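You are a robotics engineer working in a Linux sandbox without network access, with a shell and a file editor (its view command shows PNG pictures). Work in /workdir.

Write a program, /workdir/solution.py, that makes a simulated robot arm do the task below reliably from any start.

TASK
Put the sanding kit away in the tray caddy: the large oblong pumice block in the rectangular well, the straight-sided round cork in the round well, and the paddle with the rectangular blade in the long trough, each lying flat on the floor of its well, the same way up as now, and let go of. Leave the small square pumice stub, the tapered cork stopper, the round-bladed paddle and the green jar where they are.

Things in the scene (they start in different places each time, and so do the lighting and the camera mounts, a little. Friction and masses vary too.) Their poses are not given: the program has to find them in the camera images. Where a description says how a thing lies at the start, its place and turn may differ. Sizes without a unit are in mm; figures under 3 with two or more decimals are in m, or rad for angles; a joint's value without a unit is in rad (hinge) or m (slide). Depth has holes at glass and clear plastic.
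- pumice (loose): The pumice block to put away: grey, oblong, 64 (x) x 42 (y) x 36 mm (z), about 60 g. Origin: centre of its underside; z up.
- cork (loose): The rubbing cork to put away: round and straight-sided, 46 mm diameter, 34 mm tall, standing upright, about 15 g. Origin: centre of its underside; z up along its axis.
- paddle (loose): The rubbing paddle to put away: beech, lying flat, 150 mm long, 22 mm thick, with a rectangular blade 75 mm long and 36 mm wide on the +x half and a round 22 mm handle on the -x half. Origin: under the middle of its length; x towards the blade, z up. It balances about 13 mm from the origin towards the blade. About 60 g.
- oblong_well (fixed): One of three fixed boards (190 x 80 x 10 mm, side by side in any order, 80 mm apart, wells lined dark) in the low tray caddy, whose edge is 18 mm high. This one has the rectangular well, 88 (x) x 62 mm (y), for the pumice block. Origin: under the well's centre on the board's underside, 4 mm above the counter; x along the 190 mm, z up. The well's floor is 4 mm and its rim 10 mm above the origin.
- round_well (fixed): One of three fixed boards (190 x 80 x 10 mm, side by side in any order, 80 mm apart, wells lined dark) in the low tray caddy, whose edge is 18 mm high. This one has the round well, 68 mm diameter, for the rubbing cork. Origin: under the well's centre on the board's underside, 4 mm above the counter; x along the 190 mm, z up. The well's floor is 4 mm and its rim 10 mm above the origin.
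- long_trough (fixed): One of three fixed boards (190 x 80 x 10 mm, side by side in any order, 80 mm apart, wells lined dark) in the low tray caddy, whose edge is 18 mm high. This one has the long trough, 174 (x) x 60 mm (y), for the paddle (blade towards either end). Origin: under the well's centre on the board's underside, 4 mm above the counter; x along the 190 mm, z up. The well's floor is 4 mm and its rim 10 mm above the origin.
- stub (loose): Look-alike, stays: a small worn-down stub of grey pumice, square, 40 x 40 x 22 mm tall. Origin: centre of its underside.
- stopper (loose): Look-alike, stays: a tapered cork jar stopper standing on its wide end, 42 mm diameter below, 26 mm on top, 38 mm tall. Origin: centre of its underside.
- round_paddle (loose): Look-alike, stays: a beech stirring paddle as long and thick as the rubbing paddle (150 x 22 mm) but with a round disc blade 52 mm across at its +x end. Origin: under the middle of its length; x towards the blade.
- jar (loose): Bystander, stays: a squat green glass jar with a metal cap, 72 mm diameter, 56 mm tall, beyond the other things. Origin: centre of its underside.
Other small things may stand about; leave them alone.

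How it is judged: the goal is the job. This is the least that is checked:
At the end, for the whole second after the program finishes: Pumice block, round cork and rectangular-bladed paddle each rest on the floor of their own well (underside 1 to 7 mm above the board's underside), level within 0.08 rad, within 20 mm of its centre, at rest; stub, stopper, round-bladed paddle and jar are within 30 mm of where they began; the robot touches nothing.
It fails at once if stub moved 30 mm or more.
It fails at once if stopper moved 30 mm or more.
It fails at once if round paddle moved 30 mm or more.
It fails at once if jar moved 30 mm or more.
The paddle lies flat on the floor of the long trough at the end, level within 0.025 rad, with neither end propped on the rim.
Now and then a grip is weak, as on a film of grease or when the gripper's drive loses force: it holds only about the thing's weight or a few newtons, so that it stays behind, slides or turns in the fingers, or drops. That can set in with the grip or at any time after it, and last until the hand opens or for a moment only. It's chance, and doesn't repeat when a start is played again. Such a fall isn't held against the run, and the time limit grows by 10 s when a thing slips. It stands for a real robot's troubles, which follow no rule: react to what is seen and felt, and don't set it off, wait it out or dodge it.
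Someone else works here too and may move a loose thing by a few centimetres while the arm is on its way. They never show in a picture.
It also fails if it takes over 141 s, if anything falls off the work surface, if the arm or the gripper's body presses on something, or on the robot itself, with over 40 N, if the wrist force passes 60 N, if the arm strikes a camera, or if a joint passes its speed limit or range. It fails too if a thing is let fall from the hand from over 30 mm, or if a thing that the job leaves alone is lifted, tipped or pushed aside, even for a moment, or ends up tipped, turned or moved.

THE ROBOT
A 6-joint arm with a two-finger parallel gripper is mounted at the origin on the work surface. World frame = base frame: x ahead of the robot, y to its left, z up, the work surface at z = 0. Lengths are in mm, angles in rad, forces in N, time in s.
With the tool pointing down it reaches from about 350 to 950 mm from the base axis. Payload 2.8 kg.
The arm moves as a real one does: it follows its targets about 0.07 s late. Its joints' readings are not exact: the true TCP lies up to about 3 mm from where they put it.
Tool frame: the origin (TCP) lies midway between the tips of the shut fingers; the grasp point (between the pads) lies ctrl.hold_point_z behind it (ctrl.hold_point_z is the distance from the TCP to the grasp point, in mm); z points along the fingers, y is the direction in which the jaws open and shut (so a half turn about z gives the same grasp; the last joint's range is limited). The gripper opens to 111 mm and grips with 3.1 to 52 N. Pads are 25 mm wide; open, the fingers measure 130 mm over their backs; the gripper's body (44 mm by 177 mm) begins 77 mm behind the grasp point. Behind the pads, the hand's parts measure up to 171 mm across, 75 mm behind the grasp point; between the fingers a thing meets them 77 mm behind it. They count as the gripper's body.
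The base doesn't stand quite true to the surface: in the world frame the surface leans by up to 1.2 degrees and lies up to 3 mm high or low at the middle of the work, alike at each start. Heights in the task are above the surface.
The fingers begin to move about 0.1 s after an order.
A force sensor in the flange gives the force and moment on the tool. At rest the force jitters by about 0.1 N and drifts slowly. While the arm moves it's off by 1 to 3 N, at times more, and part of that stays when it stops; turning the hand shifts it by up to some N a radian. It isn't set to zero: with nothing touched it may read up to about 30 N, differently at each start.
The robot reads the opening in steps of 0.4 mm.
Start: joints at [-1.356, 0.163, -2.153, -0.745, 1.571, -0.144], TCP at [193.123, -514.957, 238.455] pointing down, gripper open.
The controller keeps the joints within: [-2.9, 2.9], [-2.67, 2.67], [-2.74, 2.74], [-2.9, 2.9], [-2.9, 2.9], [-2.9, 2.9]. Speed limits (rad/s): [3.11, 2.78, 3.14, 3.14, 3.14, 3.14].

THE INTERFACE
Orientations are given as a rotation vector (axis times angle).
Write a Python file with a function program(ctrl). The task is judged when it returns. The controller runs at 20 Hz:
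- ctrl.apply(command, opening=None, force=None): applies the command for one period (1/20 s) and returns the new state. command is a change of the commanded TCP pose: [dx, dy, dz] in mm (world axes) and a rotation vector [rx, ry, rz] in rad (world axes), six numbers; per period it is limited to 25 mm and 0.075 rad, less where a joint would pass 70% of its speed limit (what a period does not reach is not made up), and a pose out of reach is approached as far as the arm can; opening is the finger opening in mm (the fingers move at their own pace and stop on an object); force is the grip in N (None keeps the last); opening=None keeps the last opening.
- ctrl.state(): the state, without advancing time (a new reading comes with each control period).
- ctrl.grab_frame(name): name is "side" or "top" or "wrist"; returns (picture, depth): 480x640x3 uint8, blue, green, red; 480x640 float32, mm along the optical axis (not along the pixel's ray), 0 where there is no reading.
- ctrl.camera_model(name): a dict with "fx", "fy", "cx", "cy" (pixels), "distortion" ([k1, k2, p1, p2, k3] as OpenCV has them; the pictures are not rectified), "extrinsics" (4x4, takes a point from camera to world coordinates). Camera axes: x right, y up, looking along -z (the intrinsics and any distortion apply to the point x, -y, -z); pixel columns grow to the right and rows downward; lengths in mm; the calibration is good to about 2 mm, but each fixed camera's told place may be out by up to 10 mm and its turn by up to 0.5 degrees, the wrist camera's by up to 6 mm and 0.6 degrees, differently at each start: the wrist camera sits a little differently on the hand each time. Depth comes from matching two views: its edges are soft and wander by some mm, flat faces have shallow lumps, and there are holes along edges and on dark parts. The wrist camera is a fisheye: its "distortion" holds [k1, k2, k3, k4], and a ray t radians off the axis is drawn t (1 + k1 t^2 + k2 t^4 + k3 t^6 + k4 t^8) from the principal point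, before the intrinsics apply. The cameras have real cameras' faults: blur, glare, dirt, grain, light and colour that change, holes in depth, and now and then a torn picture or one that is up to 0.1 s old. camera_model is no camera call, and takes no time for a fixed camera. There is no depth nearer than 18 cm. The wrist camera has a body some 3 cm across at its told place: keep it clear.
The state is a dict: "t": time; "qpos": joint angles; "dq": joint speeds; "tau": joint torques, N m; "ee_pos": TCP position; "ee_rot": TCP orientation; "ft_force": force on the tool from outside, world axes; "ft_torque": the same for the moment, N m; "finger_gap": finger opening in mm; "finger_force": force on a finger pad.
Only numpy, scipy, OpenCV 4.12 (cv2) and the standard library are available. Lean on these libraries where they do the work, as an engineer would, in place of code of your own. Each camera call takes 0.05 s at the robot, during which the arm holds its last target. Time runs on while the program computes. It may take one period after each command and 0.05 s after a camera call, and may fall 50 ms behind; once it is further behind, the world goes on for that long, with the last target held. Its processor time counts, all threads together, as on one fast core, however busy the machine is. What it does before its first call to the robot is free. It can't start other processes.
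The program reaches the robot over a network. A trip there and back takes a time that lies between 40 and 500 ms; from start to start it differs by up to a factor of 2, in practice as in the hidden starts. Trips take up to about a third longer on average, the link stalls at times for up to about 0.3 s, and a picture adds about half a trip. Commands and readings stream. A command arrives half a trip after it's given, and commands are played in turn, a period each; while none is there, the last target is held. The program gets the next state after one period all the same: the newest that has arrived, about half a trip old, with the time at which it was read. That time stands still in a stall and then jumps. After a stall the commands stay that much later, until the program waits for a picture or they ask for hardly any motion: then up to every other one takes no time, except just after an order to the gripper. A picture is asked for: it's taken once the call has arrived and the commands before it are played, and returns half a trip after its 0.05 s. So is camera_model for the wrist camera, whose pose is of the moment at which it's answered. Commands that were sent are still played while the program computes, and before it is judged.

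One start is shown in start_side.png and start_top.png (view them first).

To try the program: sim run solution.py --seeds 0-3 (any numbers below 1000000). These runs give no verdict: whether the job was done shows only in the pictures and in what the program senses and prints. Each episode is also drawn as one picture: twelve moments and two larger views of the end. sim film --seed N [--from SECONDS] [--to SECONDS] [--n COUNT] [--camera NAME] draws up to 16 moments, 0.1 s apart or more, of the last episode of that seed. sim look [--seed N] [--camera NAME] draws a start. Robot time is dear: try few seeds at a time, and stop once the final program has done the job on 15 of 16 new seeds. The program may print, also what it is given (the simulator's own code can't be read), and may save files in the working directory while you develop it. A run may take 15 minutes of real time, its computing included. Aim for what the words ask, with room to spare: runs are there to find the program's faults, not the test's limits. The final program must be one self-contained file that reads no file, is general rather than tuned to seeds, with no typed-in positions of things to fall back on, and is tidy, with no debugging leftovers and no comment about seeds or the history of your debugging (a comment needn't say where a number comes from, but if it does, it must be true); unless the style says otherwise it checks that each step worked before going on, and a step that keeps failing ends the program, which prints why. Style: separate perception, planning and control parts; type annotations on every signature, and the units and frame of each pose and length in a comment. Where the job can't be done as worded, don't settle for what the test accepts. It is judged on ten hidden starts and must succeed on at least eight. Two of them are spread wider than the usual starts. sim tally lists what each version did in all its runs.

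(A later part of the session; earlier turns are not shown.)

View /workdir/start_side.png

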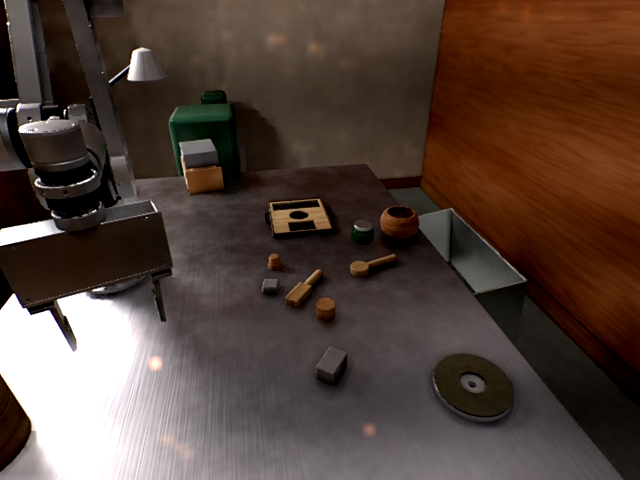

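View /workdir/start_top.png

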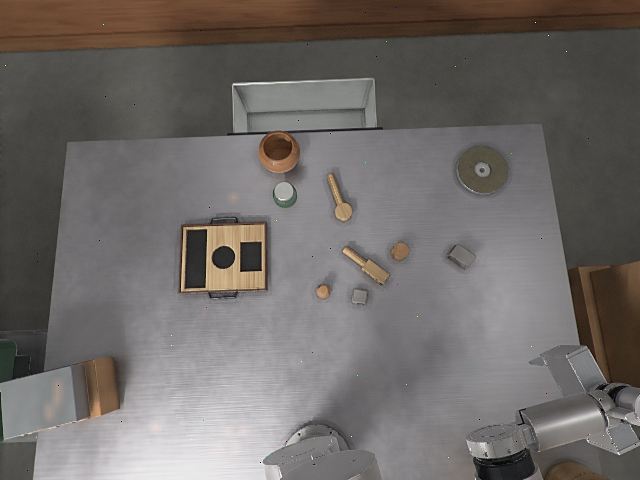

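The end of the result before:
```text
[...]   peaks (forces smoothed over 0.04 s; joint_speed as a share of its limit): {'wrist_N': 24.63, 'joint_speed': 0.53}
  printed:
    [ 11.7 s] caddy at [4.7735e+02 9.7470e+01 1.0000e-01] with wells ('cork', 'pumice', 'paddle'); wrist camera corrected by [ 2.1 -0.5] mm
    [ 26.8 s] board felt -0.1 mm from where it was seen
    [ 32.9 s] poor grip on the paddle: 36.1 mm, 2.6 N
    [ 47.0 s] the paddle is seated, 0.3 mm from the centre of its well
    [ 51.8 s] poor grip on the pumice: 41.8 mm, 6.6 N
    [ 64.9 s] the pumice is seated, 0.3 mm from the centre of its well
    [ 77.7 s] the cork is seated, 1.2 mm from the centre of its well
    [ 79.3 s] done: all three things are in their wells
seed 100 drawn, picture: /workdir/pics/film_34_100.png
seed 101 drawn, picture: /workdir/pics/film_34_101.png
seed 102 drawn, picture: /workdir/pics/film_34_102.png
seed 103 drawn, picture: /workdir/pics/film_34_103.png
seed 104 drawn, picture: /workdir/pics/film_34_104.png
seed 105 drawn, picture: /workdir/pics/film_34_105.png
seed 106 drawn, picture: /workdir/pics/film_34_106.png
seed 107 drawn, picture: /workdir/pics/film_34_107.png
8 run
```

```bash
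cd /workdir; sim run solution.py --seeds 108-115 | grep -v -e 'caddy at' -e printed -e drawn | cut -c1-200; sim tally solution.py; python3 - <<'E'
import cv2,glob,numpy as np
T=[]
for s in range(100,116):
    im=cv2.imread(sorted(glob.glob(f'pics/film_*_{s}.png'))[-1])[675:]
    t=np.hstack([im[60:360,130:470],cv2.resize(im[110:370,720:1120],(460,300))]); cv2.putText(t,str(s),(5,20),0,.7,(0,255,255),2);T.append(t)
for k in (0,1): cv2.imwrite(f'end{k}.png',np.vstack([np.hstack(T[8*k+i:8*k+i+2]) for i in range(0,8,2)]))
E
```

View /workdir/end0.png

View /workdir/end1.png

```text
seed 108: ran (65.64 s, 1.14 s of it while the program computed)
  peaks (forces smoothed over 0.04 s; joint_speed as a share of its limit): {'wrist_N': 18.25, 'joint_speed': 0.57}; upsets: ['pumice was moved 27 mm at 23.4 s']
    [ 22.0 s] board felt +2.6 mm from where it was seen
    [ 35.8 s] the paddle is seated, 0.6 mm from the centre of its well
    [ 49.2 s] the pumice is seated, 0.3 mm from the centre of its well
    [ 62.6 s] the cork is seated, 0.7 mm from the centre of its well
    [ 64.3 s] done: all three things are in their wells
seed 109: ran (80.4 s, 1.07 s of it while the program computed)
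  peaks (forces smoothed over 0.04 s; joint_speed as a share of its limit): {'wrist_N': 33.62, 'joint_speed': 0.59}
    [ 28.8 s] board felt -2.2 mm from where it was seen
    [ 46.3 s] the paddle is seated, 1.3 mm from the centre of its well
    [ 62.9 s] the pumice is seated, 0.8 mm from the centre of its well
    [ 77.3 s] the cork is seated, 0.3 mm from the centre of its well
    [ 79.0 s] done: all three things are in their wells
seed 110: ran (81.75 s, 1.29 s of it while the program computed)
  peaks (forces smoothed over 0.04 s; joint_speed as a share of its limit): {'wrist_N': 16.99, 'joint_speed': 0.61}
    [ 31.4 s] board felt -4.1 mm from where it was seen
    [ 48.3 s] the paddle is seated, 0.8 mm from the centre of its well
    [ 61.0 s] the pumice is seated, 1.0 mm from the centre of its well
    [ 78.4 s] the cork is seated, 0.7 mm from the centre of its well
    [ 80.4 s] done: all three things are in their wells
seed 111: ran (77.16 s, 1.14 s of it while the program computed)
  peaks (forces smoothed over 0.04 s; joint_speed as a share of its limit): {'wrist_N': 24.21, 'joint_speed': 0.59}
    [ 27.4 s] board felt -2.0 mm from where it was seen
    [ 43.9 s] the paddle is seated, 0.1 mm from the centre of its well
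    [ 59.4 s] the pumice is seated, 0.3 mm from the centre of its well
    [ 74.0 s] the cork is seated, 0.5 mm from the centre of its well
    [ 75.7 s] done: all three things are in their wells
seed 112: ran (80.61 s, 1.11 s of it while the program computed)
  peaks (forces smoothed over 0.04 s; joint_speed as a share of its limit): {'wrist_N': 19.82, 'joint_speed': 0.61}
    [ 29.4 s] board felt -3.3 mm from where it was seen
    [ 45.9 s] the paddle is seated, 1.6 mm from the centre of its well
    [ 63.3 s] the pumice is seated, 0.4 mm from the centre of its well
    [ 77.6 s] the cork is seated, 0.8 mm from the centre of its well
    [ 79.2 s] done: all three things are in their wells
seed 113: ran (74.76 s, 1.11 s of it while the program computed)
  peaks (forces smoothed over 0.04 s; joint_speed as a share of its limit): {'wrist_N': 14.27, 'joint_speed': 0.62}
    [ 26.4 s] board felt -1.5 mm from where it was seen
    [ 29.7 s] no sure sight of the paddle where it was expected
    [ 42.7 s] the paddle is seated, 0.5 mm from the centre of its well
    [ 57.9 s] the pumice is seated, 1.2 mm from the centre of its well
    [ 71.7 s] the cork is seated, 0.6 mm from the centre of its well
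    [ 73.4 s] done: all three things are in their wells
seed 114: ran (74.63 s, 0.97 s of it while the program computed)
  peaks (forces smoothed over 0.04 s; joint_speed as a share of its limit): {'wrist_N': 2.54, 'joint_speed': 0.55}
    [ 23.0 s] board felt +2.3 mm from where it was seen
    [ 40.7 s] the paddle is seated, 1.2 mm from the centre of its well
    [ 57.9 s] the pumice is seated, 0.6 mm from the centre of its well
    [ 71.5 s] the cork is seated, 0.5 mm from the centre of its well
    [ 73.2 s] done: all three things are in their wells
seed 115: ran (67.68 s, 0.99 s of it while the program computed)
  peaks (forces smoothed over 0.04 s; joint_speed as a share of its limit): {'wrist_N': 21.33, 'joint_speed': 0.56}
    [ 19.6 s] board felt +4.4 mm from where it was seen
    [ 34.2 s] the paddle is seated, 0.8 mm from the centre of its well
    [ 47.1 s] the pumice is seated, 0.7 mm from the centre of its well
    [ 64.9 s] the cork is seated, 1.2 mm from the centre of its well
    [ 66.2 s] done: all three things are in their wells
8 run
version 1, probe.py: 1 runs, on seeds 0; peak wrist force 3 N, highest fall 0 mm, largest shift of a thing to be left alone 0 mm
version 2, probe2.py: 1 runs, on seeds 1; peak wrist force 44 N, highest fall 0 mm, largest shift of a thing to be left alone 0 mm
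version 3, dbg.py: 2 runs, on seeds 0-1; peak wrist force 26 N, highest fall 0 mm, largest shift of a thing to be left alone 0 mm
version 4, dbg.py: 6 runs, on seeds 1-6; peak wrist force 31 N, highest fall 1 mm, largest shift of a thing to be left alone 0 mm
version 5, dbg2.py: 2 runs, on seeds 3,7; peak wrist force 36 N, highest fall 2 mm, largest shift of a thing to be left alone 0 mm
version 6, dbg.py: 8 runs, on seeds 8-15; peak wrist force 36 N, highest fall 0 mm, largest shift of a thing to be left alone 0 mm
version 7, dbg2.py: 2 runs, on seeds 11,14; peak wrist force 14 N, highest fall 5 mm, largest shift of a thing to be left alone 0 mm
version 8, dbg2.py: 2 runs, on seeds 11,14; peak wrist force 21 N, highest fall 4 mm, largest shift of a thing to be left alone 0 mm
version 9, dbg2.py: 2 runs, on seeds 8,15; peak wrist force 24 N, highest fall 37 mm, largest shift of a thing to be left alone 0 mm
version 10, solution.py as it stands: 16 runs, on seeds 100-115; peak wrist force 34 N, highest fall 0 mm, largest shift of a thing to be left alone 0 mm
```

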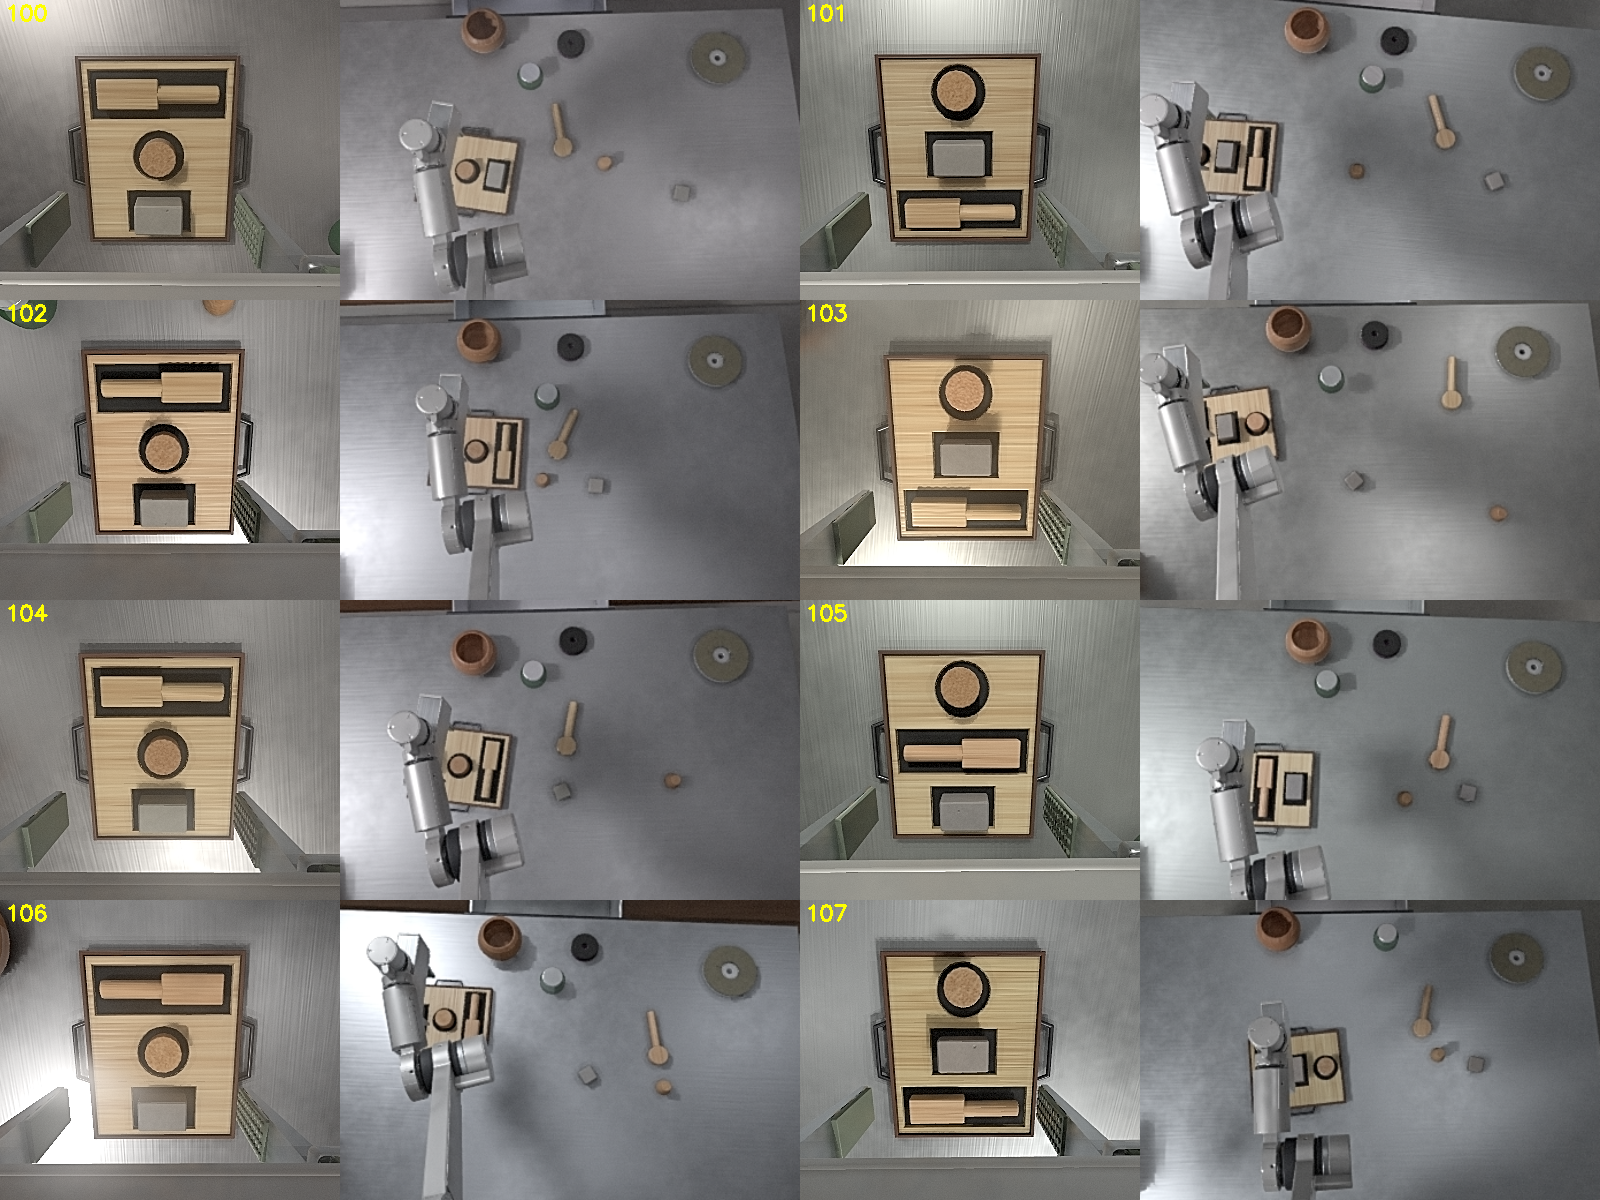

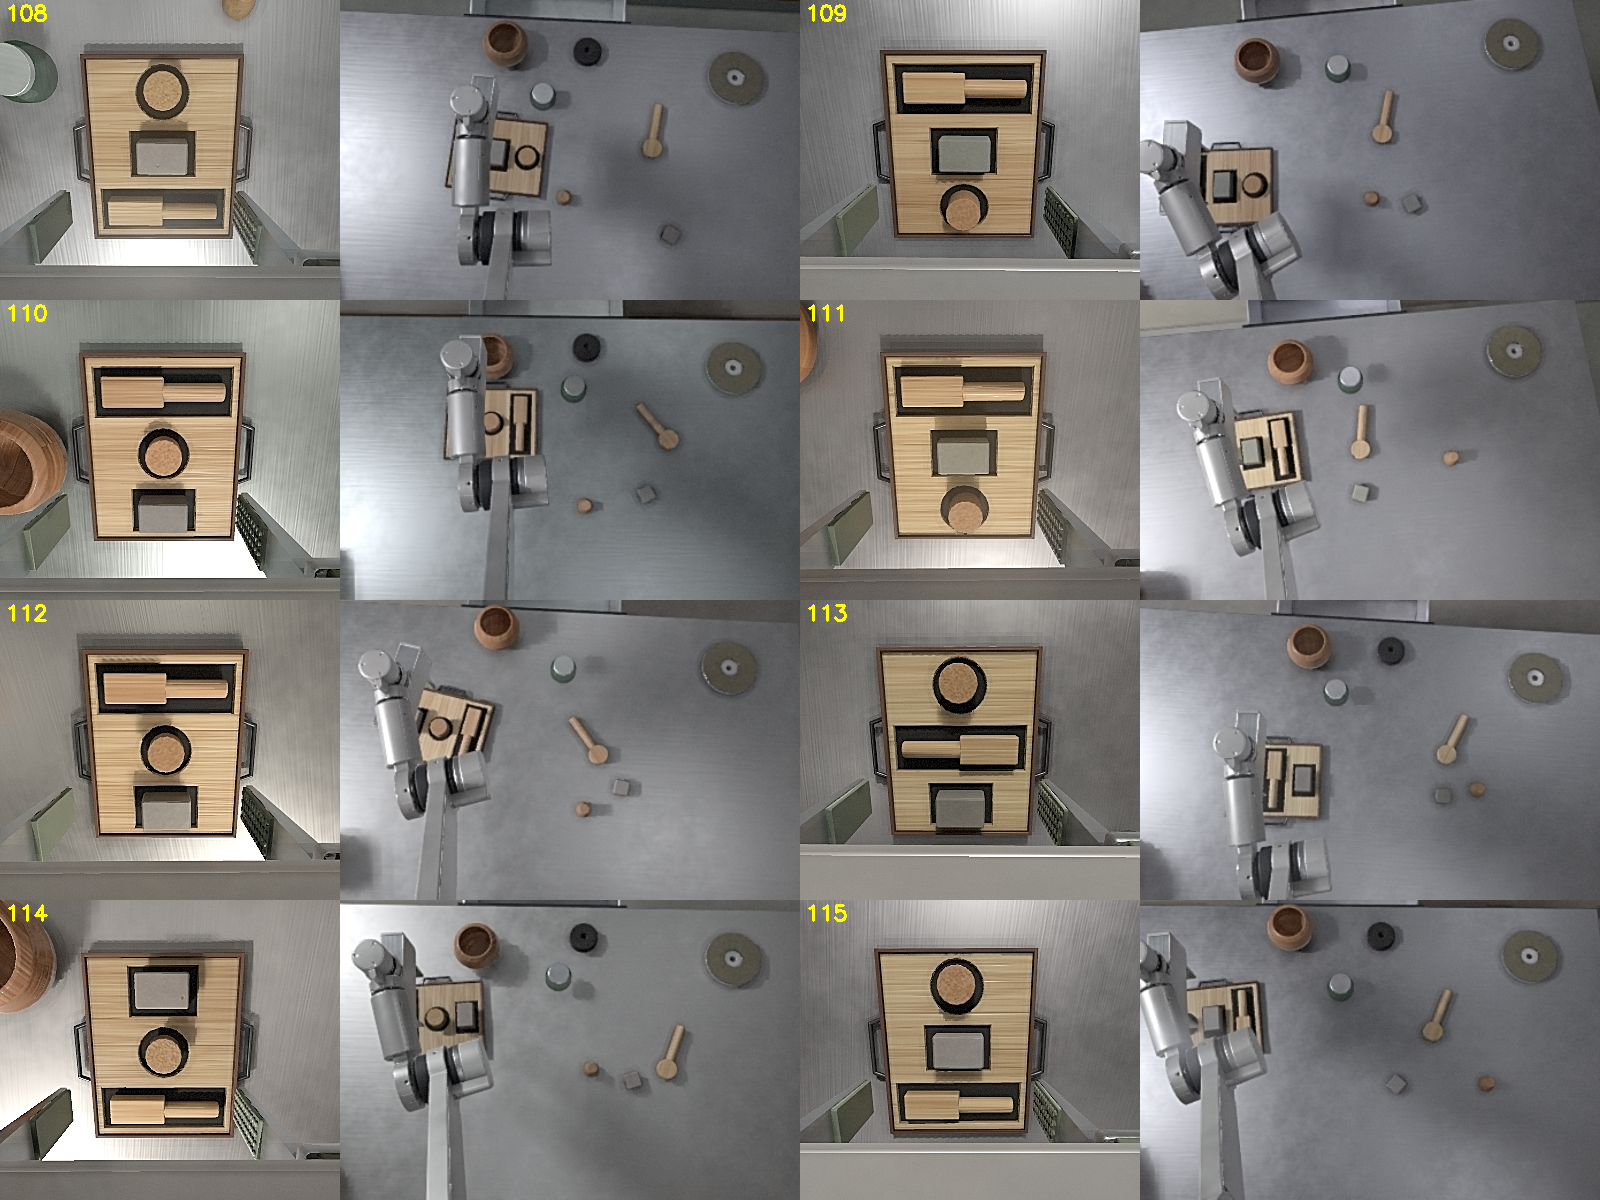

